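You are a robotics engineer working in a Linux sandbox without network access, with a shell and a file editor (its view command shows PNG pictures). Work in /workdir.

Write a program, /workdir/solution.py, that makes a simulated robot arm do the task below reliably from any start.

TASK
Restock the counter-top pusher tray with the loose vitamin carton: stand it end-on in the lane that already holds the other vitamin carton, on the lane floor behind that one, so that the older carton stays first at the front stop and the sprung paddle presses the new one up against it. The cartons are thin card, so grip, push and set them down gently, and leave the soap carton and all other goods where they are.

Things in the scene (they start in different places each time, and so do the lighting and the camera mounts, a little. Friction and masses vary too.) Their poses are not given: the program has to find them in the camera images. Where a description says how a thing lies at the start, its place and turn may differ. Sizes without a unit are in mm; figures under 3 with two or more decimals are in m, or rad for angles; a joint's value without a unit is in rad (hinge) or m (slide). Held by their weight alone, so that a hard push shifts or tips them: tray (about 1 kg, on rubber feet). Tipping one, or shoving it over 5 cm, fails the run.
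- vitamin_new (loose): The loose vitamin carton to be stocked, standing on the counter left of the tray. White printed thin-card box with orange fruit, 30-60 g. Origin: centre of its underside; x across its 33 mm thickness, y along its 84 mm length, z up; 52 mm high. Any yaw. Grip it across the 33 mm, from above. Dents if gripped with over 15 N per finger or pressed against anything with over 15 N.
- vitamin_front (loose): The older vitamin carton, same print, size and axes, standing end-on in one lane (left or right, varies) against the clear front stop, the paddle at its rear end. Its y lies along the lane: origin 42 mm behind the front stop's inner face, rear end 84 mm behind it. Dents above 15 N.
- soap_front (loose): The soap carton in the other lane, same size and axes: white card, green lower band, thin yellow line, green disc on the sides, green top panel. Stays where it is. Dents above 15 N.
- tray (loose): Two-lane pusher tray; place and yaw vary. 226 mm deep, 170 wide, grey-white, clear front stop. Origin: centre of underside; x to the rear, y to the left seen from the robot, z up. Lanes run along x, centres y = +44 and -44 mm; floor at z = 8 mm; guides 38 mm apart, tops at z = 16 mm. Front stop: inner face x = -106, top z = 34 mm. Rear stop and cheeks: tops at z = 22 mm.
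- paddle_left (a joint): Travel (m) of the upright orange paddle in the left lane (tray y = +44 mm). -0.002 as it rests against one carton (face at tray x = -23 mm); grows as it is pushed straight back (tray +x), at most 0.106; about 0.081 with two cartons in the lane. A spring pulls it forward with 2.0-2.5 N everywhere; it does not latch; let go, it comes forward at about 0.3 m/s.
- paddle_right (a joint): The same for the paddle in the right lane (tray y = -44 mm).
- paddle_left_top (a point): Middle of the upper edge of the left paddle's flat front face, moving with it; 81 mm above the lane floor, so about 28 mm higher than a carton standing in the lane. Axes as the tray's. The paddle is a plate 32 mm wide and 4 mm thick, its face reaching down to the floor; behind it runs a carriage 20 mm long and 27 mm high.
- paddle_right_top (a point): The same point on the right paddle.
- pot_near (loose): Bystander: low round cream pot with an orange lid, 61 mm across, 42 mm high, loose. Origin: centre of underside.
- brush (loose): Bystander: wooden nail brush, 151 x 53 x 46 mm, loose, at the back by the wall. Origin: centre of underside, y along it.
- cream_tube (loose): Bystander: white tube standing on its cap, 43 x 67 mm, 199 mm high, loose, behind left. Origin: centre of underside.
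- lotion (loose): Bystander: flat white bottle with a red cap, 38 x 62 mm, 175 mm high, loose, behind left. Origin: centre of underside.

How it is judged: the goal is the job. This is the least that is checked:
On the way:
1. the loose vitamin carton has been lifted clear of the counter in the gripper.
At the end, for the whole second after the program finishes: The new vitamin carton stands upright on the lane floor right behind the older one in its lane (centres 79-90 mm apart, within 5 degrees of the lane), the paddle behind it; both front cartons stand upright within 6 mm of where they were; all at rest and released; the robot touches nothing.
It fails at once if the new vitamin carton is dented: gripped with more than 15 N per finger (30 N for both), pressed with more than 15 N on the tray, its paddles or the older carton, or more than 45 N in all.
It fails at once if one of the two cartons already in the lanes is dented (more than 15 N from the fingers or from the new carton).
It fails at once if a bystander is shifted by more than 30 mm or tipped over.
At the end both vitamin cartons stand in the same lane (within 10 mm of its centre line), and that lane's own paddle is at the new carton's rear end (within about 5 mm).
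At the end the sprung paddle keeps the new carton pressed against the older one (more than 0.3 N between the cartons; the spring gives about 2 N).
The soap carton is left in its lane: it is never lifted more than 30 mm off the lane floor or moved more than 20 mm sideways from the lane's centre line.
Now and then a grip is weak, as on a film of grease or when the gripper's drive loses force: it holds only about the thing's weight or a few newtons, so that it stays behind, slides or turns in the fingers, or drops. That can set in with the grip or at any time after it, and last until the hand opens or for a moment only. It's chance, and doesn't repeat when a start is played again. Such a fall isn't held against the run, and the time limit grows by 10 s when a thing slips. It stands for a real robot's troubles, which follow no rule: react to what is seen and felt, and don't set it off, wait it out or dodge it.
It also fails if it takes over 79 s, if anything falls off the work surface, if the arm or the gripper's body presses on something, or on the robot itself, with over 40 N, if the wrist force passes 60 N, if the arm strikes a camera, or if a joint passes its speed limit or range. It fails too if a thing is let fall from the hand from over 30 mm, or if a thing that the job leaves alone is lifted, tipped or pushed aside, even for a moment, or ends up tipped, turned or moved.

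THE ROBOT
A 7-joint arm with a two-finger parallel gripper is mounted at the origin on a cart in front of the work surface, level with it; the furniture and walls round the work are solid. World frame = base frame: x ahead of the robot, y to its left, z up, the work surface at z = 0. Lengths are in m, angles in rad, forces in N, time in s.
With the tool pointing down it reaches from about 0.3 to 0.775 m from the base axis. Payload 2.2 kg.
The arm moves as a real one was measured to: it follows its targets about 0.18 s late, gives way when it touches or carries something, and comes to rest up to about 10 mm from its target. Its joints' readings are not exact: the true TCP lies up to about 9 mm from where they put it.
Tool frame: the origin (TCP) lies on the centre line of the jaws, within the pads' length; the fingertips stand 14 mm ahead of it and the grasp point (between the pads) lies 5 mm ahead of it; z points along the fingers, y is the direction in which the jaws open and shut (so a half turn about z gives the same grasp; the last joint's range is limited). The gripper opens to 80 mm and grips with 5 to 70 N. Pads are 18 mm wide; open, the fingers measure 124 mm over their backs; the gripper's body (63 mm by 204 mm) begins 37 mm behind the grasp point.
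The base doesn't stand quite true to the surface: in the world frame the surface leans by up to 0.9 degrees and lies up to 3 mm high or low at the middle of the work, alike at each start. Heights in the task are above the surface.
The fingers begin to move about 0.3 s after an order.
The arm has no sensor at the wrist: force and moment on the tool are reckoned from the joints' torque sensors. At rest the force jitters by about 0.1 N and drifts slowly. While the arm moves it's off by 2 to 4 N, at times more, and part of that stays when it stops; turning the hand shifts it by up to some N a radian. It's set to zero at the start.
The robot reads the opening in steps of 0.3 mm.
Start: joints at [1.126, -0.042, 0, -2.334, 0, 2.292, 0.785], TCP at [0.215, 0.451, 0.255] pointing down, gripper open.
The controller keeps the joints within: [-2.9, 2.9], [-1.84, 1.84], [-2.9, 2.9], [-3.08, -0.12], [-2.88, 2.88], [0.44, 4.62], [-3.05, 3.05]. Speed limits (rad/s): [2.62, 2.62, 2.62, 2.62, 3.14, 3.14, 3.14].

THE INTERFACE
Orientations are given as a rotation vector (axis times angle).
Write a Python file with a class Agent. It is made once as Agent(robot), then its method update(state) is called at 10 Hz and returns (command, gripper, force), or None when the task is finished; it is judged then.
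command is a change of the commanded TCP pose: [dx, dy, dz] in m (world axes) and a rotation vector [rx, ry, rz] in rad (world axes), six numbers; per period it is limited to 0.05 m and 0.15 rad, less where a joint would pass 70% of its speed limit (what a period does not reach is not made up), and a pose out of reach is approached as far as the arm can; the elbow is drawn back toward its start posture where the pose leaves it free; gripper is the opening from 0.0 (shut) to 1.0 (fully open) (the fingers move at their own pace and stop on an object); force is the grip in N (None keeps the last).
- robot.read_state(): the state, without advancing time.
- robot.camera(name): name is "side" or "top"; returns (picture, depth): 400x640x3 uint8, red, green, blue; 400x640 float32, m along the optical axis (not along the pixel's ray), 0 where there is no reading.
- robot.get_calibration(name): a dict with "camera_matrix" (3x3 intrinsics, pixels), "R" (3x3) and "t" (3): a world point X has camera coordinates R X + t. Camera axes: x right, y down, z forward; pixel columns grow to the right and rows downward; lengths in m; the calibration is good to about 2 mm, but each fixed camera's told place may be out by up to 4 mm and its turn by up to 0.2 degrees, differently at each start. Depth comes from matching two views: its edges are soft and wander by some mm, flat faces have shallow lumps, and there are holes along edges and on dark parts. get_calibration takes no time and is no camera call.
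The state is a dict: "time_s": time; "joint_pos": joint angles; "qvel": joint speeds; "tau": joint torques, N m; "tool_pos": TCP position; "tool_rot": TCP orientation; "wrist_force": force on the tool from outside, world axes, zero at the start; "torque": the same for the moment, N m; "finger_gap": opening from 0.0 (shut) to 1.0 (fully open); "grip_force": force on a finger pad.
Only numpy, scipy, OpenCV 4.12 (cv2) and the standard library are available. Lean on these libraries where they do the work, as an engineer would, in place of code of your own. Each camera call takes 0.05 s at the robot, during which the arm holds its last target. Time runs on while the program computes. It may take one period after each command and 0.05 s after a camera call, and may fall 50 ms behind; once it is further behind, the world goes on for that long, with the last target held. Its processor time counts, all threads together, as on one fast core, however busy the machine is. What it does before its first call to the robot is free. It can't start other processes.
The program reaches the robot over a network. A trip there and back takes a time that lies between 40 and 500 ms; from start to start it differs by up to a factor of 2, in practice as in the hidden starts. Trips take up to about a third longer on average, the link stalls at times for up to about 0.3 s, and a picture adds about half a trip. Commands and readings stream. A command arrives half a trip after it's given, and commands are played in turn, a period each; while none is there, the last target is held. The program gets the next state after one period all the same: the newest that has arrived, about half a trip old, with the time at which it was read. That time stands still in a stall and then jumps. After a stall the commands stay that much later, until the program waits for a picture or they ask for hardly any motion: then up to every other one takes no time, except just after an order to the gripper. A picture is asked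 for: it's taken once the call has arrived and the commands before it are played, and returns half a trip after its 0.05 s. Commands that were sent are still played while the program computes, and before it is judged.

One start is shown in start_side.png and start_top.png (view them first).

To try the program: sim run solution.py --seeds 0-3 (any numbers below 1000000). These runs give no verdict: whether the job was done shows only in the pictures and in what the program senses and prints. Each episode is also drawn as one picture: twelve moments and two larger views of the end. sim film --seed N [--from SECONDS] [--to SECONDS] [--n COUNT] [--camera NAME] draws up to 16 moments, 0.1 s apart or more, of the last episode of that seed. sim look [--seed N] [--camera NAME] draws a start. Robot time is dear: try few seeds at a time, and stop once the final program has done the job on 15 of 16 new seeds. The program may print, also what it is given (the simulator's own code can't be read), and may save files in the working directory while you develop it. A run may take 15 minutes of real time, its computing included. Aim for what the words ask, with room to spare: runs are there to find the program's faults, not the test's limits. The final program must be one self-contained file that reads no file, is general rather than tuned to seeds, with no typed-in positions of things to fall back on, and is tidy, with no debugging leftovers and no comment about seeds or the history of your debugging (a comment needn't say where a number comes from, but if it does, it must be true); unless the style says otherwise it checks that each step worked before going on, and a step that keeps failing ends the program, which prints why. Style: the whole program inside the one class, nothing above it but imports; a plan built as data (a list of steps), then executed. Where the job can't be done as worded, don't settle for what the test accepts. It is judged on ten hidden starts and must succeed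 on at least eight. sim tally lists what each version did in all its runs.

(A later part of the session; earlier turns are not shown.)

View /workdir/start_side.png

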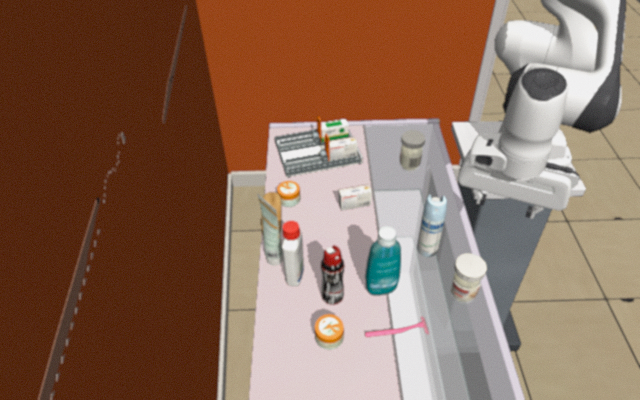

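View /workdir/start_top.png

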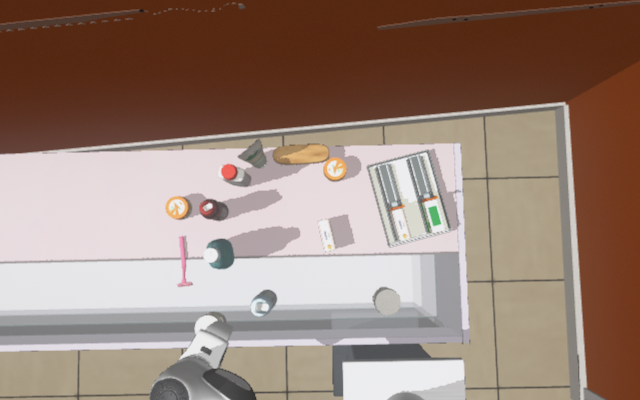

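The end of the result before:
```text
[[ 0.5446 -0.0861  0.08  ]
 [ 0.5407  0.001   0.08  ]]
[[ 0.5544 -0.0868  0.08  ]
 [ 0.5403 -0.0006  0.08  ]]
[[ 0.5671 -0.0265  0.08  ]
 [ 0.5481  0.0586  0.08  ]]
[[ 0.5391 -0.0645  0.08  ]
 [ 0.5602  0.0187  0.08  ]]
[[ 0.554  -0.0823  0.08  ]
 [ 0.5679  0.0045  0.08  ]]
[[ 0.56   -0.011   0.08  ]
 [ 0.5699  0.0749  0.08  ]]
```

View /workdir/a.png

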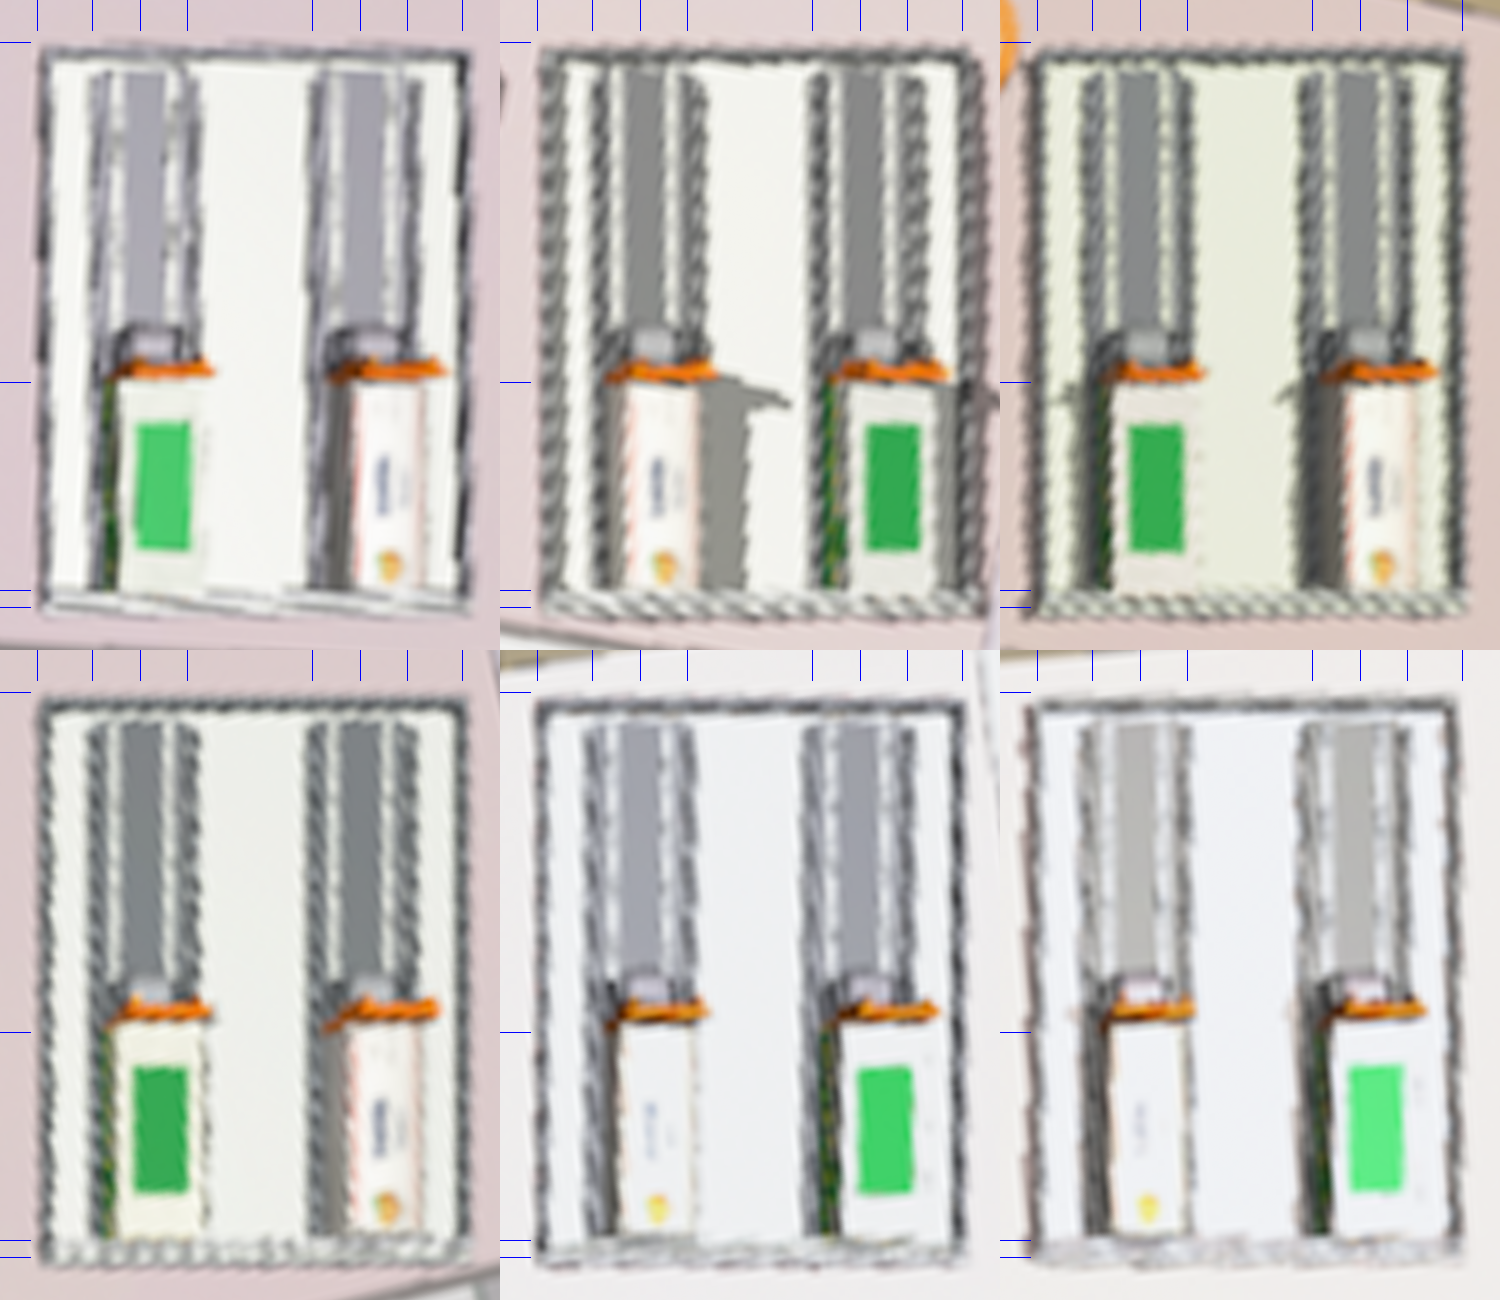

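```bash
cd /workdir; cat > exp1.py <<'E'
import numpy as np, pickle, cv2
from scipy import ndimage as ni
from scipy.spatial.transform import Rotation as Rot
def back(uv,z,c):
    o=-c['R'].T@c['t'];r=np.c_[uv,np.ones(len(uv))]@np.linalg.inv(c['camera_matrix']).T@c['R']
    return o+r*((z-o[2])/r[:,2])[:,None]
def cloud(d,c):
    K,R,t=c['camera_matrix'],c['R'],c['t']
    v,u=np.mgrid[:400,:640]
    return (np.stack([(u-K[0,2])/K[0,0]*d,(v-K[1,2])/K[1,1]*d,d],-1)-t)@R
def down(y,p=0): return Rot.from_euler('z',y)*Rot.from_euler('y',p)*Rot.from_euler('x',np.pi)
class Agent:
    def __init__(s, robot):
        s.r=robot;s.g=s.run();s.log=[];s.pics=[];s.grip=1.;s.tag=''
    def update(s, st):
        s.st=st
        if not s.log: s.p=st['tool_pos'].copy();s.R=Rot.from_rotvec(st['tool_rot'])
        s.log.append(dict(st,cmd=s.p.copy(),cR=s.R.as_rotvec(),tag=s.tag))
        c=next(s.g,None)
        if c is None:
            pickle.dump(dict(log=s.log,pics=s.pics,cal={n:s.r.get_calibration(n) for n in('top','side')}),open('d/e1.pkl','wb'));return None
        return c,s.grip,11.
    def move(s,p,R,T):
        p0,R0=s.p.copy(),s.R;rv=(R*R0.inv()).as_rotvec();n=int(T*10);a=0
        for i in range(1,n+1):
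            b=.5-.5*np.cos(np.pi*i/n);d=(b-a)*(np.array(p)-p0);s.p=s.p+d;s.R=Rot.from_rotvec(rv*b)*R0
            yield np.r_[d,rv*(b-a)];a=b
    def lin(s,v,n):
        for i in range(n):
            s.p=s.p+np.array(v)*.1;yield np.r_[np.array(v)*.1,0,0,0]
    def wait(s,T): yield from s.lin([0,0,0],int(T*10))
    def snap(s): s.pics.append(dict(top=s.r.camera('top'),side=s.r.camera('side'),st=s.r.read_state()))
    def fix(s,p):
        for k in range(2):
            yield from s.wait(.8)
            yield from s.move(s.p+p-s.st['tool_pos'],s.R,.3)
        yield from s.wait(.6)
    def run(s):
        s.snap();im,d=s.pics[0]['top'];c=s.r.get_calibration('top');im=im.astype('f4')
        r,g,b=im.transpose(2,0,1);P=back(np.mgrid[:400,:640][::-1].reshape(2,-1).T,.08,c).reshape(400,640,3)
        m=(r-b>90)&(r-g>40)&(P[...,1]<.1)&(P[...,1]>-.2)&(P[...,0]>.42)&(P[...,0]<.58)
        l,k=ni.label(m);cs=[P[l==i].mean(0) for i in range(1,k+1) if 8<(l==i).sum()<70];cs.sort(key=lambda p:p[1]);a,bb=cs[0],cs[-1]
        ey=(bb-a)/np.linalg.norm(bb-a);ex=np.array([ey[1],-ey[0],0]);O=(a+bb)/2+.021*ex;O[2]=0;ty=np.arctan2(ex[1],ex[0])
        Q=cloud(d,c);l,k=ni.label((Q[...,2]>.03)&(Q[...,2]<.08)&(d>0))
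        for i in range(1,k+1):
            q=P[l==i]
            if 250<len(q)<600:
                q=back(np.argwhere(l==i)[:,::-1],.052,c);w,V=np.linalg.eigh(np.cov(q[:,:2].T));print(q.mean(0),np.sqrt(12*w))
                if .12<q[:,1].mean()<.35 and w[0]<.3*w[1] and .07<np.sqrt(12*w[1])<.1: C=q.mean(0);y=np.arctan(V[1,1]/V[0,1])
        yield from s.move([.3,.4,.32],s.R,1.)
        yield from s.move([C[0],C[1],.25],down(y),2.5)
        s.tag='above';yield from s.move([C[0],C[1],.09],down(y),1.5)
        yield from s.fix(np.r_[C[:2],.09]);s.snap()
        s.tag='down';yield from s.move(s.p-[0,0,.047],s.R,1.2)
        yield from s.wait(.8);s.snap();s.tag='close';s.grip=0.;yield from s.wait(2);s.snap()
        s.tag='press';z0=s.st['wrist_force'][2];zz=s.p[2]
        for i in range(25):
            yield from s.lin([0,0,-.005],1)
            if s.st['wrist_force'][2]-z0>5:break
        yield from s.wait(.6)
        s.tag='lift';yield from s.move(s.p+[0,0,.12],s.R,1.5)
        T=O-.044*ey-.08*ex+[0,0,.15]
        s.tag='over';yield from s.move(T,down(ty),2.5);yield from s.fix(T);s.snap()
        s.tag='pitch';yield from s.move(s.p,down(ty,-.4),1.2);yield from s.wait(.8);s.snap()
        yield from s.move(s.p,down(ty,.4),1.5);yield from s.wait(.8);s.snap()
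        yield from s.move(s.p,down(ty+1.57),2.5);yield from s.wait(.8);s.snap()
        yield from s.move(s.p,down(ty),2.5);yield from s.wait(.8)
        s.tag='x';yield from s.lin(ex*.03,35);yield from s.wait(1);s.snap()
        s.tag='y';yield from s.lin(ey*.005,20);yield from s.lin(-ey*.005,40);yield from s.wait(.5)
        s.tag='z';yield from s.lin([0,0,-.01],25);yield from s.wait(.5);yield from s.lin([0,0,.01],25);yield from s.wait(.5)
E
sim run exp1.py --seeds 0
cat > pl.py <<'E'
import sys,pickle,numpy as np
from scipy.spatial.transform import Rotation as Rot
np.set_printoptions(precision=2,suppress=True,linewidth=200,floatmode='fixed')
o=pickle.load(open(sys.argv[1],'rb'));k=int(sys.argv[2])
a,b=(float(sys.argv[3]),float(sys.argv[4])) if len(sys.argv)>3 else (0,999)
f=lambda v,p=1:' '.join('%6.*f'%(p,x) for x in v)
for l in o['log'][::k]:
  if a<=l['time_s']<=b:
    print('%5.2f %-7s'%(l['time_s'],l['tag'][:7]),f(l['tool_pos']*1e3),'|',f((l['tool_pos']-l['cmd'])*1e3),'|',f(np.degrees((Rot.from_rotvec(l['tool_rot'])*Rot.from_rotvec(l['cR']).inv()).as_rotvec())),'|F',f(l['wrist_force']),'|',f(l['torque'],2),'| %.1f %.1f'%(l['finger_gap']*80,l['grip_force']))
E
python3 pl.py d/e1.pkl 3
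```

```text
seed 0: ran (57.78 s, 0.21 s of it while the program computed)
  peaks (forces smoothed over 0.04 s; joint_speed as a share of its limit): {'wrist_N': 7.04, 'joint_speed': 0.4}
  printed:
    [0.65461706 0.166322   0.052     ] [0.04288265 0.05289088]
    [0.5642275  0.58404842 0.052     ] [0.04606678 0.05847495]
    [0.52226205 0.0295225  0.052     ] [0.03400155 0.09737164]
    [ 0.499393   -0.05406259  0.052     ] [0.03409034 0.09599311]
    [0.48580907 0.33946647 0.052     ] [0.02946282 0.08000173]
seed 0 drawn, picture: /workdir/pics/film_7_0.png
1 run
 0.00          215.3  451.7  255.6 |    0.0    0.0    0.0 |    0.0    0.0    0.0 |F    0.0    0.0    0.0 |  -0.00  -0.00  -0.01 | 79.9 0.0
 1.02          215.3  451.7  255.6 |  -17.5   10.6  -13.3 |    0.0   -0.0    0.0 |F    0.3   -0.1   -0.2 |  -0.04  -0.00   0.01 | 79.9 0.0
 1.32          224.1  447.3  257.6 |  -46.6   29.5  -40.1 |    0.1   -0.0   -1.0 |F   -2.0    0.7   -0.4 |   0.12   0.30   0.01 | 79.9 0.0
 1.62          259.1  427.3  282.1 |  -38.8   26.1  -36.3 |    0.3    0.1   -1.8 |F    0.1    1.3   -1.0 |   0.17  -0.08  -0.05 | 79.9 0.0
 1.93          291.1  406.8  308.9 |  -11.8    7.8  -10.0 |    0.7    0.2   -1.0 |F    1.0    0.6   -1.5 |   0.02  -0.19  -0.05 | 79.9 0.0
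 2.23          299.6  401.5  315.2 |  -18.2    7.2    1.9 |    0.7    0.2    3.9 |F   -1.9    1.9   -2.5 |   0.19   0.20   0.00 | 79.9 0.0
 2.52          308.8  394.4  314.9 |  -34.4    8.5   11.2 |    0.7    0.1   10.6 |F   -0.6    0.3   -0.4 |  -0.00   0.02   0.00 | 79.9 0.0
 2.82          327.9  382.8  308.5 |  -47.6    7.4   16.9 |    0.4    0.4   14.8 |F   -0.7    0.1    0.2 |   0.02   0.12   0.01 | 79.9 0.0
 3.12          359.1  371.7  296.4 |  -51.2    7.7   18.0 |    0.2    0.3   16.2 |F    0.4   -1.1   -1.9 |  -0.30  -0.15   0.01 | 79.9 0.0
 3.42          393.7  359.6  283.6 |  -49.0    6.1   17.3 |   -0.2    0.0   15.8 |F    0.6   -1.1   -1.3 |  -0.24  -0.16  -0.01 | 79.9 0.0
 3.73          427.2  347.9  271.1 |  -40.9    2.6   14.4 |   -0.6   -0.2   13.3 |F    1.7   -1.5   -1.7 |  -0.30  -0.36  -0.07 | 79.9 0.0
 4.03          454.7  339.2  260.5 |  -28.2   -1.2    9.4 |   -0.8   -0.1    9.0 |F    2.4   -0.2   -0.5 |  -0.04  -0.44  -0.12 | 79.9 0.0
 4.33 above    473.1  334.0  253.4 |  -12.7   -5.5    5.1 |   -0.8   -0.1    3.7 |F    1.6   -2.3   -2.2 |  -0.45  -0.26  -0.08 | 79.9 0.0
 4.62 above    480.9  331.7  250.4 |   -4.9   -7.7   26.9 |   -1.0   -0.1    1.3 |F    1.9   -3.1    0.0 |  -0.45  -0.34  -0.11 | 79.9 0.0
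 4.92 above    483.4  333.8  238.1 |   -2.4   -5.7   59.7 |   -1.0   -0.2    1.1 |F    2.9   -1.9   -0.5 |  -0.32  -0.52  -0.17 | 79.9 0.0
 5.23 above    487.3  336.8  196.7 |    1.4   -2.7   66.7 |   -1.1   -0.2    1.0 |F    3.5   -2.6    0.2 |  -0.39  -0.60  -0.18 | 79.9 0.0
 5.52 above    487.3  337.0  148.4 |    1.5   -2.5   51.5 |   -1.2   -0.1    0.8 |F    3.2   -3.9   -0.5 |  -0.62  -0.58  -0.17 | 79.9 0.0
 5.83 above    486.9  336.6  107.0 |    1.1   -2.9   17.0 |   -1.3   -0.0    0.8 |F    2.5   -2.0   -1.3 |  -0.30  -0.43  -0.11 | 79.9 0.0
 6.12 above    486.2  336.1   91.5 |    0.4   -3.3    1.5 |   -1.2    0.0    0.8 |F    2.9   -1.6   -1.9 |  -0.31  -0.52  -0.15 | 79.9 0.0
 6.43 above    486.2  336.5   91.4 |    0.4   -3.0    1.4 |   -1.0    0.1    0.7 |F    3.5   -2.1   -1.2 |  -0.37  -0.62  -0.18 | 79.9 0.0
 6.72 above    486.1  336.7   91.3 |    0.6   -4.9    2.3 |   -0.8    0.2    0.7 |F    3.5   -1.7   -1.1 |  -0.30  -0.60  -0.18 | 79.9 0.0
 7.03 above    485.5  337.6   91.2 |    0.1   -4.8    2.6 |   -0.7    0.2    0.7 |F    2.8   -2.3   -1.8 |  -0.44  -0.48  -0.15 | 79.9 0.0
 7.33 above    484.3  339.5   91.1 |   -1.2   -2.9    2.5 |   -0.6    0.3    0.8 |F    3.2   -2.1   -1.5 |  -0.43  -0.58  -0.16 | 79.9 0.0
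 7.62 above    484.3  339.4   91.1 |   -1.1   -3.0    2.5 |   -0.5    0.4    0.7 |F    3.9   -2.0   -1.7 |  -0.38  -0.70  -0.21 | 79.9 0.0
 7.92 above    484.2  339.5   91.1 |   -2.7   -2.9    3.5 |   -0.4    0.4    0.6 |F    4.4   -1.9   -1.6 |  -0.38  -0.79  -0.22 | 79.9 0.0
 8.23 above    484.5  339.3   91.0 |   -2.4   -3.2    3.5 |   -0.3    0.5    0.5 |F    4.1   -2.1   -1.0 |  -0.39  -0.71  -0.20 | 79.9 0.0
 8.53 above    484.5  339.2   91.0 |   -2.4   -3.3    3.5 |   -0.2    0.5    0.5 |F    3.7   -2.4   -0.7 |  -0.40  -0.70  -0.19 | 79.9 0.0
 9.53 down     484.4  339.4   91.0 |   -2.5   -3.1   10.3 |   -0.1    0.6    0.5 |F    3.8   -2.5   -0.7 |  -0.43  -0.65  -0.18 | 79.9 0.0
 9.83 down     484.3  339.4   87.9 |   -2.6   -3.1   23.9 |   -0.1    0.6    0.4 |F    4.0   -3.2    0.7 |  -0.50  -0.71  -0.21 | 79.9 0.0
10.13 down     483.1  338.5   73.5 |   -3.8   -4.0   26.1 |   -0.2    0.6    0.4 |F    4.6   -1.6    0.5 |  -0.21  -0.80  -0.24 | 79.9 0.0
10.43 down     481.2  337.0   55.3 |   -5.7   -5.4   14.8 |   -0.2    0.6    0.4 |F    3.3   -2.7   -0.9 |  -0.46  -0.58  -0.16 | 79.9 0.0
10.73 down     480.7  336.8   44.8 |   -6.2   -5.7    4.2 |   -0.2    0.6    0.4 |F    3.0   -2.9    0.3 |  -0.42  -0.57  -0.17 | 79.9 0.0
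11.03 down     481.4  337.3   44.3 |   -5.5   -5.1    3.7 |   -0.2    0.6    0.4 |F    2.9   -2.6    0.1 |  -0.43  -0.53  -0.15 | 79.9 0.0
12.04 close    481.5  337.5   44.4 |   -5.4   -4.9    3.8 |   -0.1    0.6    0.3 |F    2.5   -2.8   -0.5 |  -0.48  -0.47  -0.13 | 79.9 0.0
12.34 close    481.5  337.5   44.4 |   -5.4   -4.9    3.8 |   -0.1    0.6    0.3 |F    2.6   -2.8   -0.6 |  -0.45  -0.47  -0.14 | 79.9 0.0
12.64 close    481.5  337.5   44.4 |   -5.4   -4.9    3.8 |   -0.1    0.6    0.3 |F    2.6   -2.7   -0.4 |  -0.46  -0.46  -0.15 | 64.5 0.0
12.94 close    481.4  337.6   44.4 |   -5.5   -4.9    3.8 |   -0.1    0.6    0.3 |F    2.7   -2.7   -0.5 |  -0.46  -0.48  -0.14 | 34.5 0.0
13.24 close    481.4  337.6   44.4 |   -5.5   -4.9    3.8 |   -0.1    0.6    0.3 |F    2.8   -2.9   -0.3 |  -0.50  -0.53  -0.16 | 32.6 11.0
13.54 close    481.4  337.6   44.4 |   -5.5   -4.9    3.8 |   -0.1    0.6    0.3 |F    2.6   -3.0   -0.2 |  -0.47  -0.50  -0.15 | 32.6 11.0
13.84 close    481.4  337.6   44.4 |   -5.5   -4.9    3.8 |   -0.1    0.6    0.3 |F    2.7   -3.0   -0.2 |  -0.50  -0.48  -0.15 | 32.6 11.0
14.84 press    481.4  337.6   44.4 |   -5.5   -4.8    4.8 |   -0.1    0.6    0.3 |F    2.5   -3.1    0.0 |  -0.52  -0.47  -0.16 | 32.6 11.0
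15.14 press    481.4  337.6   44.4 |   -5.5   -4.9    6.3 |   -0.1    0.6    0.3 |F    2.4   -3.0    0.1 |  -0.51  -0.44  -0.15 | 32.6 11.0
15.45 press    481.4  337.6   44.3 |   -5.5   -4.9    7.8 |   -0.1    0.6    0.3 |F    2.3   -3.2    1.1 |  -0.55  -0.39  -0.14 | 32.6 11.0
15.74 press    481.5  337.6   44.3 |   -5.4   -4.8    9.3 |   -0.1    0.6    0.3 |F    2.5   -3.2    1.9 |  -0.53  -0.42  -0.17 | 32.6 11.0
16.04 press    481.6  337.7   44.3 |   -5.3   -4.8   10.7 |   -0.1    0.6    0.3 |F    2.1   -3.2    2.6 |  -0.53  -0.34  -0.15 | 32.6 11.0
16.34 press    481.6  337.8   44.3 |   -5.3   -4.7   12.2 |   -0.1    0.5    0.3 |F    1.6   -3.2    3.7 |  -0.55  -0.22  -0.14 | 32.6 11.0
16.64 press    481.7  337.8   44.3 |   -5.2   -4.6   13.7 |   -0.0    0.5    0.3 |F    1.4   -3.0    4.5 |  -0.57  -0.18  -0.14 | 32.6 11.0
16.93 press    481.8  337.8   44.2 |   -5.1   -4.6   15.2 |   -0.0    0.5    0.3 |F    1.5   -3.4    5.2 |  -0.64  -0.16  -0.14 | 32.6 11.0
17.24 press    481.8  337.9   44.2 |   -5.1   -4.5   15.2 |   -0.0    0.5    0.3 |F    1.3   -3.5    6.2 |  -0.69  -0.08  -0.13 | 32.6 10.9
17.55 press    481.8  337.9   44.2 |   -5.1   -4.5   15.2 |   -0.0    0.5    0.3 |F    1.3   -3.8    6.1 |  -0.76  -0.08  -0.15 | 32.6 10.9
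17.84 lift     481.8  337.9   44.2 |   -5.1   -4.5    3.7 |   -0.0    0.5    0.3 |F    1.1   -3.6    6.0 |  -0.74  -0.07  -0.14 | 32.6 10.9
18.14 lift     482.0  338.0   44.3 |   -4.9   -4.4  -26.2 |   -0.0    0.5    0.3 |F    2.5   -3.1    1.4 |  -0.57  -0.39  -0.16 | 32.6 11.0
18.44 lift     485.0  340.3   50.3 |   -1.9   -2.2  -57.3 |    0.3    0.1    0.3 |F    2.9   -4.0   -1.2 |  -0.66  -0.51  -0.20 | 32.6 11.0
18.75 lift     488.9  343.6   86.3 |    2.0    1.1  -51.3 |    0.5   -0.1    0.3 |F    2.2   -3.0   -2.6 |  -0.61  -0.36  -0.15 | 32.6 11.0
19.03 lift     490.3  344.8  121.7 |    3.4    2.3  -27.4 |    0.7   -0.0    0.4 |F    3.8   -3.1   -1.4 |  -0.57  -0.67  -0.24 | 32.6 11.0
19.34 over     490.0  344.7  142.8 |    3.3   16.0   -6.3 |    0.7    0.0    0.9 |F    1.7   -3.0   -2.5 |  -0.62  -0.29  -0.09 | 32.6 11.0
19.64 over     491.6  341.2  144.8 |    5.4   52.1   -4.3 |    0.7    0.1    2.3 |F    3.1   -0.7   -0.5 |  -0.17  -0.58  -0.17 | 32.6 11.0
19.93 over     493.1  315.5  142.9 |    7.7   86.1   -6.4 |    0.2    0.8    2.6 |F    2.5   -1.5   -1.2 |  -0.32  -0.48  -0.14 | 32.6 11.0
20.23 over     495.1  263.3  143.5 |   10.6  105.2   -6.0 |   -0.3    0.9    2.5 |F    2.6   -3.3   -2.2 |  -0.65  -0.48  -0.16 | 32.6 11.0
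20.55 over     495.7  188.9  143.5 |   12.2  104.0   -6.1 |   -0.6    0.9    2.6 |F    4.3   -3.4   -1.9 |  -0.62  -0.78  -0.25 | 32.6 11.0
20.84 over     494.1  114.9  144.1 |   11.5   94.7   -5.7 |   -0.8    0.9    2.4 |F    3.1   -4.5   -1.6 |  -0.75  -0.55  -0.20 | 32.6 11.0
21.15 over     491.3   42.6  144.9 |    9.3   69.3   -5.0 |   -0.9    0.9    1.5 |F    3.5   -3.8   -0.6 |  -0.62  -0.62  -0.23 | 32.6 11.0
21.44 over     488.9  -10.9  145.4 |    7.2   38.6   -4.5 |   -0.9    1.0    0.4 |F    2.4   -2.0   -2.8 |  -0.36  -0.44  -0.13 | 32.6 11.0
21.74 over     487.1  -43.5  145.6 |    5.4    7.6   -4.4 |   -0.9    1.0   -0.8 |F    3.8   -2.7   -1.6 |  -0.43  -0.68  -0.22 | 32.6 11.0
22.04 over     486.2  -52.6  145.6 |    4.6   -1.5   -4.4 |   -0.9    1.0   -1.2 |F    2.8   -3.5   -0.7 |  -0.56  -0.49  -0.19 | 32.6 11.0
22.35 over     486.4  -51.0  145.3 |    4.7    0.0   -4.7 |   -0.7    1.0   -1.1 |F    2.9   -3.4   -1.1 |  -0.61  -0.54  -0.21 | 32.6 11.0
22.64 over     486.4  -50.9  145.2 |    9.4    0.2   -9.5 |   -0.6    1.0   -1.1 |F    2.9   -3.7   -1.3 |  -0.63  -0.53  -0.22 | 32.6 11.0
22.94 over     486.0  -50.9  147.2 |    9.1    0.3   -7.5 |   -0.4    0.8   -1.2 |F    3.6   -3.4   -1.3 |  -0.61  -0.64  -0.23 | 32.6 11.0
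23.24 over     484.2  -50.5  150.1 |    7.3    0.6   -4.6 |   -0.2    0.5   -1.2 |F    2.7   -4.7   -1.1 |  -0.80  -0.49  -0.21 | 32.6 11.0
23.54 over     483.8  -50.2  149.9 |    7.5    1.1   -4.8 |   -0.1    0.6   -1.3 |F    3.0   -4.4   -1.2 |  -0.78  -0.52  -0.22 | 32.6 11.0
23.84 over     483.8  -50.1  149.8 |    9.1    1.8   -4.9 |    0.0    0.6   -1.3 |F    3.0   -4.9   -1.4 |  -0.88  -0.53  -0.24 | 32.6 11.0
24.15 over     482.1  -50.6  149.6 |    7.4    1.3   -5.1 |    0.1    0.6   -1.4 |F    4.0   -4.7   -2.2 |  -0.86  -0.66  -0.28 | 32.6 11.0
25.20 pitch    481.6  -50.4  149.9 |    6.9    1.5   -4.9 |    0.4    1.0   -1.4 |F    3.6   -4.8   -1.7 |  -0.88  -0.63  -0.27 | 32.6 11.0
25.50 pitch    481.6  -50.3  149.9 |    6.9    1.6   -4.8 |    1.7    6.1   -1.4 |F    3.4   -4.6   -1.4 |  -0.82  -0.57  -0.25 | 32.6 11.0
25.81 pitch    484.0  -51.8  149.8 |    9.3    0.1   -4.9 |    3.0   10.9   -0.6 |F    2.5   -4.2    0.1 |  -0.67  -0.35  -0.23 | 32.6 11.0
26.10 pitch    484.9  -53.1  148.9 |   10.2   -1.2   -5.8 |    2.4   10.3    0.4 |F    3.4   -4.0    1.0 |  -0.51  -0.38  -0.33 | 32.6 11.0
26.40 pitch    482.4  -56.2  149.3 |    7.7   -4.3   -5.5 |    0.1    4.3    0.8 |F    1.5   -4.3   -0.1 |  -0.51   0.21  -0.36 | 32.6 11.0
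26.71 pitch    478.2  -56.7  150.6 |    3.5   -4.8   -4.1 |   -0.7    1.1    0.5 |F    2.4   -4.6   -0.5 |  -0.48   0.19  -0.45 | 32.6 11.0
26.92 pitch    478.4  -55.0  150.8 |    3.7   -3.1   -3.9 |   -0.6    1.0    0.3 |F    2.6   -5.8   -0.2 |  -0.70   0.15  -0.55 | 32.6 11.0
28.14 pitch    478.5  -54.9  151.0 |    3.8   -3.0   -3.8 |   -1.1   -1.0    0.2 |F    3.0   -4.9   -0.3 |  -0.54   0.09  -0.48 | 32.6 11.0
28.42 pitch    479.2  -53.5  150.8 |    4.5   -1.6   -3.9 |   -2.9  -10.0   -0.4 |F    2.9   -4.6    0.4 |  -0.53  -0.02  -0.47 | 32.6 11.0
28.74 pitch    474.0  -49.6  146.1 |   -0.7    2.3   -8.6 |   -4.6  -17.9   -1.4 |F    3.9   -2.7    0.2 |  -0.26  -0.26  -0.30 | 32.6 11.0
29.03 pitch    469.5  -51.1  145.7 |   -5.2    0.8   -9.0 |   -7.3  -26.1   -1.2 |F    2.6   -4.3   -0.4 |  -0.58  -0.18  -0.33 | 32.6 11.0
29.34 pitch    465.1  -52.0  154.8 |   -9.6   -0.1    0.1 |   -6.6  -20.4   -1.1 |F    2.9   -3.8   -0.6 |  -0.65  -0.54  -0.21 | 32.6 11.0
29.65 pitch    464.0  -52.4  159.9 |  -10.8   -0.5    5.2 |   -4.0   -8.7   -0.9 |F    3.7   -4.7   -4.3 |  -1.05  -1.05  -0.10 | 32.6 11.0
29.94 pitch    467.5  -53.0  156.1 |   -7.2   -1.1    1.4 |   -2.5   -1.8   -0.7 |F    2.2   -3.9   -2.7 |  -0.87  -0.97   0.04 | 32.6 11.0
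30.15 pitch    470.1  -53.2  154.2 |   -4.6   -1.3   -0.5 |   -2.2   -0.7   -0.7 |F    2.9   -4.2   -1.9 |  -0.86  -1.14  -0.01 | 32.6 11.0
31.47 pitch    470.7  -52.9  154.6 |   -4.0   -1.0   -0.1 |   -2.5    0.1   -3.8 |F    3.4   -4.0   -2.1 |  -0.87  -1.24  -0.05 | 32.6 11.0
31.77 pitch    470.9  -51.8  154.6 |   -3.8    0.1   -0.1 |   -3.1    2.0  -11.1 |F    2.7   -4.2   -2.2 |  -0.90  -1.11  -0.02 | 32.6 11.0
32.08 pitch    473.7  -48.8  154.7 |   -1.0    3.1   -0.0 |   -3.0    4.3  -18.4 |F    2.9   -4.0   -2.5 |  -0.88  -1.13  -0.03 | 32.6 11.0
32.38 pitch    481.7  -49.2  153.3 |    7.0    2.7   -1.5 |   -3.4    5.5  -22.8 |F    2.2   -2.1   -0.9 |  -0.42  -0.90  -0.04 | 32.6 11.0
32.68 pitch    484.4  -49.2  149.9 |    9.7    2.7   -4.8 |   -3.4    5.9  -23.7 |F    1.4   -1.4   -0.6 |  -0.20  -0.64  -0.01 | 32.6 11.0
32.98 pitch    484.7  -49.1  150.5 |   10.0    2.8   -4.3 |   -2.9    5.5  -22.3 |F    0.7   -0.3    0.2 |   0.00  -0.37  -0.02 | 32.6 11.0
33.27 pitch    484.0  -49.8  150.4 |    9.3    2.1   -4.3 |   -2.3    4.4  -17.5 |F    1.2    0.6   -1.7 |   0.06  -0.36  -0.06 | 32.6 11.0
33.57 pitch    482.9  -52.0  150.3 |    8.2   -0.1   -4.4 |   -2.1    2.8  -10.3 |F   -0.9    0.8   -1.9 |   0.11   0.01  -0.00 | 32.6 11.0
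33.87 pitch    481.8  -52.5  150.3 |    7.1   -0.6   -4.4 |   -1.2    1.2   -3.2 |F   -1.8    0.6    0.4 |   0.15   0.31   0.02 | 32.6 11.0
34.17 pitch    481.3  -52.2  150.5 |    6.5   -0.3   -4.2 |   -0.9    0.8   -1.2 |F   -1.5    0.5   -0.4 |   0.05   0.22   0.01 | 32.6 11.0
34.48 pitch    481.2  -52.1  150.6 |    6.5   -0.2   -4.2 |   -0.9    0.8   -1.0 |F   -1.2    0.1   -0.8 |  -0.01   0.19   0.02 | 32.6 11.0
35.48 pitch    481.2  -52.1  150.5 |    6.5   -0.2   -4.2 |   -0.8    0.8    2.2 |F   -1.1    0.2   -0.6 |  -0.01   0.17   0.03 | 32.6 11.0
35.78 pitch    481.1  -53.2  150.5 |    6.4   -1.3   -4.2 |   -0.5    0.9   10.6 |F   -1.7   -0.2   -0.3 |  -0.03   0.30   0.10 | 32.6 11.0
36.08 pitch    480.8  -55.7  150.5 |    6.1   -3.8   -4.2 |   -0.3    0.9   18.0 |F   -0.0    0.8    0.2 |   0.15   0.03  -0.03 | 32.6 11.0
36.38 pitch    480.8  -55.4  150.5 |    6.1   -3.5   -4.3 |   -0.3    0.9   22.1 |F   -1.0   -0.3   -1.3 |  -0.08   0.14   0.05 | 32.6 11.0
36.68 pitch    480.8  -55.6  150.5 |    6.1   -3.7   -4.3 |   -0.3    0.9   23.3 |F    0.9    0.2   -1.3 |   0.01  -0.18  -0.03 | 32.6 11.0
36.98 pitch    480.7  -55.6  150.4 |    6.0   -3.7   -4.3 |   -0.3    0.9   22.0 |F    2.0   -1.0   -1.1 |  -0.21  -0.37  -0.09 | 32.6 11.0
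37.28 pitch    480.8  -55.6  150.4 |    6.0   -3.7   -4.3 |   -0.4    0.9   16.8 |F    2.8   -3.2   -1.4 |  -0.59  -0.49  -0.14 | 32.6 11.0
37.59 pitch    480.7  -55.5  150.4 |    6.0   -3.6   -4.3 |   -0.4    0.9    9.6 |F    3.7   -3.8   -1.8 |  -0.68  -0.63  -0.22 | 32.6 11.0
37.88 pitch    480.7  -55.3  150.4 |    6.0   -3.4   -4.4 |   -0.5    0.8    3.2 |F    2.8   -3.8   -0.6 |  -0.62  -0.53  -0.21 | 32.6 11.0
38.18 pitch    480.6  -55.3  150.4 |    5.9   -3.4   -4.4 |   -0.5    0.8    1.3 |F    3.2   -4.3   -1.6 |  -0.75  -0.57  -0.22 | 32.6 11.0
38.48 pitch    480.6  -55.3  150.4 |    5.9   -3.4   -4.4 |   -0.5    0.8    1.1 |F    3.9   -4.3   -1.6 |  -0.77  -0.69  -0.26 | 32.6 11.0
38.78 x        480.6  -55.3  150.4 |   -2.8   -1.2   -4.4 |   -0.5    0.8    1.1 |F    4.0   -4.4   -1.5 |  -0.77  -0.67  -0.27 | 32.6 11.0
39.08 x        480.7  -55.3  150.4 |  -11.5    1.0   -4.4 |   -0.5    0.8    1.1 |F    3.9   -4.0   -1.4 |  -0.69  -0.66  -0.24 | 32.6 11.0
39.38 x        484.1  -55.7  152.9 |  -16.8    2.8   -1.8 |   -0.6    0.4    1.1 |F    3.4   -3.0   -1.6 |  -0.53  -0.57  -0.21 | 32.6 11.0
39.68 x        491.5  -56.7  156.8 |  -18.1    4.0    2.1 |   -0.7   -0.3    1.1 |F    2.0   -2.8    0.1 |  -0.47  -0.34  -0.15 | 32.6 11.0
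39.99 x        500.6  -59.2  156.2 |  -17.8    3.8    1.5 |   -0.7   -0.6    0.9 |F    3.6   -3.1   -1.7 |  -0.53  -0.55  -0.23 | 32.6 11.0
40.28 x        509.1  -61.6  156.0 |  -18.0    3.6    1.3 |   -0.8   -0.6    0.8 |F    2.5   -4.2   -0.6 |  -0.72  -0.41  -0.21 | 32.6 11.0
40.58 x        517.7  -63.9  156.1 |  -18.0    3.5    1.4 |   -0.8   -0.5    0.7 |F    3.3   -2.1   -0.9 |  -0.34  -0.57  -0.17 | 32.6 11.0
40.88 x        526.4  -66.3  156.1 |  -18.1    3.3    1.4 |   -0.8   -0.5    0.5 |F    0.8   -2.3   -0.2 |  -0.35  -0.14  -0.08 | 32.6 11.0
41.18 x        535.0  -68.6  156.2 |  -18.2    3.2    1.4 |   -0.9   -0.5    0.4 |F    3.7   -3.8   -2.2 |  -0.68  -0.57  -0.25 | 32.6 11.0
41.48 x        543.7  -70.9  156.2 |  -18.3    3.1    1.4 |   -0.9   -0.5    0.3 |F    2.7   -2.7   -1.6 |  -0.51  -0.41  -0.18 | 32.6 11.0
41.78 x        552.3  -73.3  156.2 |  -18.3    3.0    1.5 |   -1.0   -0.5    0.2 |F    2.7   -3.7   -1.5 |  -0.65  -0.42  -0.20 | 32.6 11.0
42.08 x        561.0  -75.5  156.2 |  -15.5    2.2    1.5 |   -1.0   -0.5    0.1 |F    3.5   -4.4   -2.2 |  -0.80  -0.53  -0.25 | 32.6 11.0
42.38 x        569.0  -77.4  156.0 |   -7.5    0.3    1.3 |   -1.0   -0.4   -0.0 |F    2.3   -5.0   -1.4 |  -0.84  -0.39  -0.22 | 32.6 11.0
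42.67 x        570.7  -77.7  155.3 |   -5.8    0.0    0.6 |   -1.0   -0.4   -0.0 |F    3.0   -4.7   -0.7 |  -0.79  -0.50  -0.22 | 32.6 11.0
42.98 x        570.8  -77.6  155.4 |   -5.7    0.1    0.7 |   -1.0   -0.4   -0.0 |F    3.2   -4.6   -0.4 |  -0.77  -0.52  -0.22 | 32.6 11.0
43.88 y        570.8  -77.6  155.4 |   -6.1   -1.3    0.7 |   -0.9   -0.4   -0.0 |F    3.1   -4.5   -0.5 |  -0.74  -0.51  -0.24 | 32.6 11.0
44.29 y        570.9  -77.0  155.5 |   -6.3   -2.2    0.7 |   -0.9   -0.4    0.0 |F    2.9   -4.6   -1.0 |  -0.79  -0.47  -0.24 | 32.6 11.0
44.59 y        571.2  -75.8  155.6 |   -6.4   -2.5    0.8 |   -0.9   -0.4    0.1 |F    2.8   -4.7   -1.0 |  -0.78  -0.43  -0.23 | 32.6 11.0
44.89 y        571.5  -74.6  155.6 |   -6.5   -2.7    0.9 |   -0.9   -0.4    0.2 |F    2.6   -5.0   -1.1 |  -0.84  -0.45  -0.24 | 32.6 11.0
45.18 y        571.8  -73.4  155.6 |   -6.5   -3.0    0.8 |   -0.8   -0.4    0.3 |F    3.2   -5.5   -1.9 |  -0.97  -0.51  -0.26 | 32.6 11.0
45.48 y        572.1  -72.3  155.6 |   -6.6   -3.3    0.8 |   -0.8   -0.4    0.5 |F    2.4   -5.7   -2.0 |  -1.01  -0.39  -0.26 | 32.6 11.0
45.78 y        572.5  -71.1  155.6 |   -6.4   -2.7    0.8 |   -0.7   -0.4    0.6 |F    2.3   -5.2   -1.4 |  -0.90  -0.37  -0.24 | 32.6 11.0
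46.08 y        572.8  -70.0  155.6 |   -5.7   -0.1    0.8 |   -0.7   -0.4    0.7 |F    2.7   -4.8   -1.3 |  -0.80  -0.46  -0.21 | 32.6 11.0
46.38 y        572.9  -69.9  155.6 |   -5.2    1.5    0.8 |   -0.7   -0.4    0.7 |F    2.6   -5.1   -1.2 |  -0.84  -0.44  -0.24 | 32.6 11.0
46.68 y        572.8  -69.9  155.6 |   -4.9    2.9    0.8 |   -0.7   -0.4    0.7 |F    2.6   -5.1   -1.5 |  -0.88  -0.45  -0.23 | 32.6 11.0
46.98 y        572.7  -71.1  155.6 |   -4.7    3.2    0.8 |   -0.7   -0.4    0.6 |F    3.2   -4.0   -1.4 |  -0.73  -0.51  -0.22 | 32.6 11.0
47.29 y        572.5  -72.5  155.5 |   -4.5    3.3    0.8 |   -0.7   -0.4    0.4 |F    2.7   -3.3   -0.8 |  -0.52  -0.46  -0.19 | 32.6 11.0
47.58 y        572.4  -73.7  155.5 |   -4.3    3.5    0.8 |   -0.7   -0.4    0.3 |F    3.1   -3.5   -1.1 |  -0.60  -0.51  -0.22 | 32.6 11.0
47.88 y        572.2  -75.0  155.5 |   -4.1    3.6    0.8 |   -0.7   -0.4    0.2 |F    3.2   -3.6   -0.7 |  -0.61  -0.54  -0.22 | 32.6 11.0
48.19 y        572.0  -76.4  155.5 |   -3.9    3.8    0.8 |   -0.7   -0.4    0.0 |F    3.1   -4.1   -1.0 |  -0.71  -0.50  -0.23 | 32.6 11.0
48.49 y        571.8  -77.7  155.5 |   -3.7    3.9    0.8 |   -0.7   -0.4   -0.1 |F    3.6   -4.2   -0.6 |  -0.70  -0.62  -0.25 | 32.6 11.0
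48.79 y        571.6  -79.0  155.5 |   -3.5    4.0    0.8 |   -0.7   -0.4   -0.2 |F    3.8   -3.4   -0.8 |  -0.57  -0.66  -0.27 | 32.6 11.0
49.08 y        571.4  -80.3  155.5 |   -3.3    4.2    0.8 |   -0.7   -0.4   -0.4 |F    3.5   -3.1   -0.2 |  -0.49  -0.60  -0.23 | 32.6 11.0
49.39 y        571.2  -81.6  155.5 |   -3.2    4.3    0.8 |   -0.7   -0.4   -0.5 |F    3.6   -2.9   -0.2 |  -0.48  -0.64  -0.23 | 32.6 11.0
49.68 y        571.1  -82.9  155.5 |   -3.0    4.5    0.8 |   -0.7   -0.4   -0.6 |F    3.7   -3.2   -1.3 |  -0.57  -0.62  -0.24 | 32.6 11.0
49.98 y        570.9  -84.3  155.5 |   -3.2    3.1    0.8 |   -0.7   -0.4   -0.8 |F    3.6   -4.0   -0.3 |  -0.66  -0.63  -0.26 | 32.6 11.0
50.28 z        570.7  -85.2  155.5 |   -3.3    2.2    1.8 |   -0.7   -0.4   -0.9 |F    4.4   -4.0   -0.9 |  -0.67  -0.71  -0.28 | 32.6 11.0
50.58 z        570.7  -85.2  155.4 |   -3.3    2.2    4.7 |   -0.7   -0.4   -0.9 |F    4.4   -3.9   -0.9 |  -0.66  -0.75  -0.28 | 32.6 11.0
50.88 z        570.0  -85.1  153.2 |   -4.0    2.3    5.5 |   -0.7   -0.2   -0.9 |F    3.7   -4.1   -1.2 |  -0.72  -0.65  -0.25 | 32.6 11.0
51.18 z        569.2  -85.0  150.7 |   -4.8    2.4    6.0 |   -0.6    0.1   -0.9 |F    2.5   -4.9   -0.9 |  -0.84  -0.44  -0.21 | 32.6 11.0
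51.48 z        568.5  -85.0  148.3 |   -5.6    2.4    6.6 |   -0.6    0.3   -0.9 |F    3.4   -3.3   -1.3 |  -0.60  -0.59  -0.23 | 32.6 11.0
51.79 z        567.6  -84.9  145.5 |   -6.4    2.5    6.7 |   -0.6    0.6   -0.9 |F    4.6   -4.9   -1.0 |  -0.83  -0.80  -0.29 | 32.6 11.0
52.08 z        567.6  -84.9  142.7 |   -6.5    2.5    7.0 |   -0.6    0.6   -0.9 |F    2.9   -5.1   -2.0 |  -0.96  -0.50  -0.25 | 32.6 11.0
52.38 z        567.6  -85.0  139.7 |   -6.4    2.4    6.9 |   -0.6    0.6   -0.9 |F    2.7   -5.6   -3.0 |  -1.06  -0.44  -0.24 | 32.6 11.0
52.69 z        567.7  -85.0  136.6 |   -6.3    2.4    6.9 |   -0.6    0.6   -0.9 |F    3.9   -5.5   -2.6 |  -1.00  -0.64  -0.28 | 32.6 11.0
52.98 z        567.7  -85.0  133.8 |   -6.3    2.4    4.1 |   -0.6    0.6   -0.9 |F    4.2   -4.7   -1.5 |  -0.83  -0.74  -0.27 | 32.6 11.0
53.29 z        567.7  -85.0  131.8 |   -6.3    2.4    1.1 |   -0.6    0.6   -0.9 |F    4.3   -4.2   -0.6 |  -0.70  -0.76  -0.28 | 32.6 11.0
53.58 z        567.7  -85.1  131.8 |   -6.3    2.3   -1.9 |   -0.6    0.6   -0.9 |F    4.0   -4.1   -0.5 |  -0.67  -0.73  -0.24 | 32.6 11.0
53.88 z        568.0  -85.1  132.0 |   -6.1    2.3   -4.7 |   -0.6    0.6   -0.9 |F    4.1   -4.2   -0.5 |  -0.70  -0.73  -0.26 | 32.6 11.0
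54.19 z        569.3  -85.3  133.1 |   -4.7    2.1   -6.6 |   -0.6    0.4   -0.9 |F    3.9   -4.5    0.3 |  -0.70  -0.72  -0.27 | 32.6 11.0
54.48 z        570.7  -85.5  134.3 |   -3.4    1.9   -8.5 |   -0.6    0.3   -0.9 |F    3.5   -3.4    0.2 |  -0.49  -0.63  -0.24 | 32.6 11.0
54.78 z        572.1  -85.7  135.5 |   -2.0    1.7  -10.3 |   -0.7    0.1   -0.9 |F    2.9   -3.4   -0.5 |  -0.56  -0.50  -0.20 | 32.6 11.0
55.08 z        573.0  -85.9  137.8 |   -1.0    1.5  -10.9 |   -0.7   -0.2   -0.9 |F    2.3   -3.1   -1.8 |  -0.57  -0.38  -0.16 | 32.6 11.0
55.38 z        573.2  -85.9  140.8 |   -0.8    1.5  -10.9 |   -0.7   -0.2   -0.9 |F    3.1   -2.5   -1.9 |  -0.46  -0.50  -0.21 | 32.6 11.0
55.68 z        573.2  -85.9  143.8 |   -0.9    1.5  -10.9 |   -0.7   -0.2   -0.9 |F    3.3   -4.2   -1.7 |  -0.74  -0.54  -0.24 | 32.6 11.0
55.98 z        573.2  -85.9  146.8 |   -0.9    1.5   -7.9 |   -0.7   -0.2   -0.9 |F    2.4   -4.6   -2.1 |  -0.80  -0.38  -0.21 | 32.6 11.0
```

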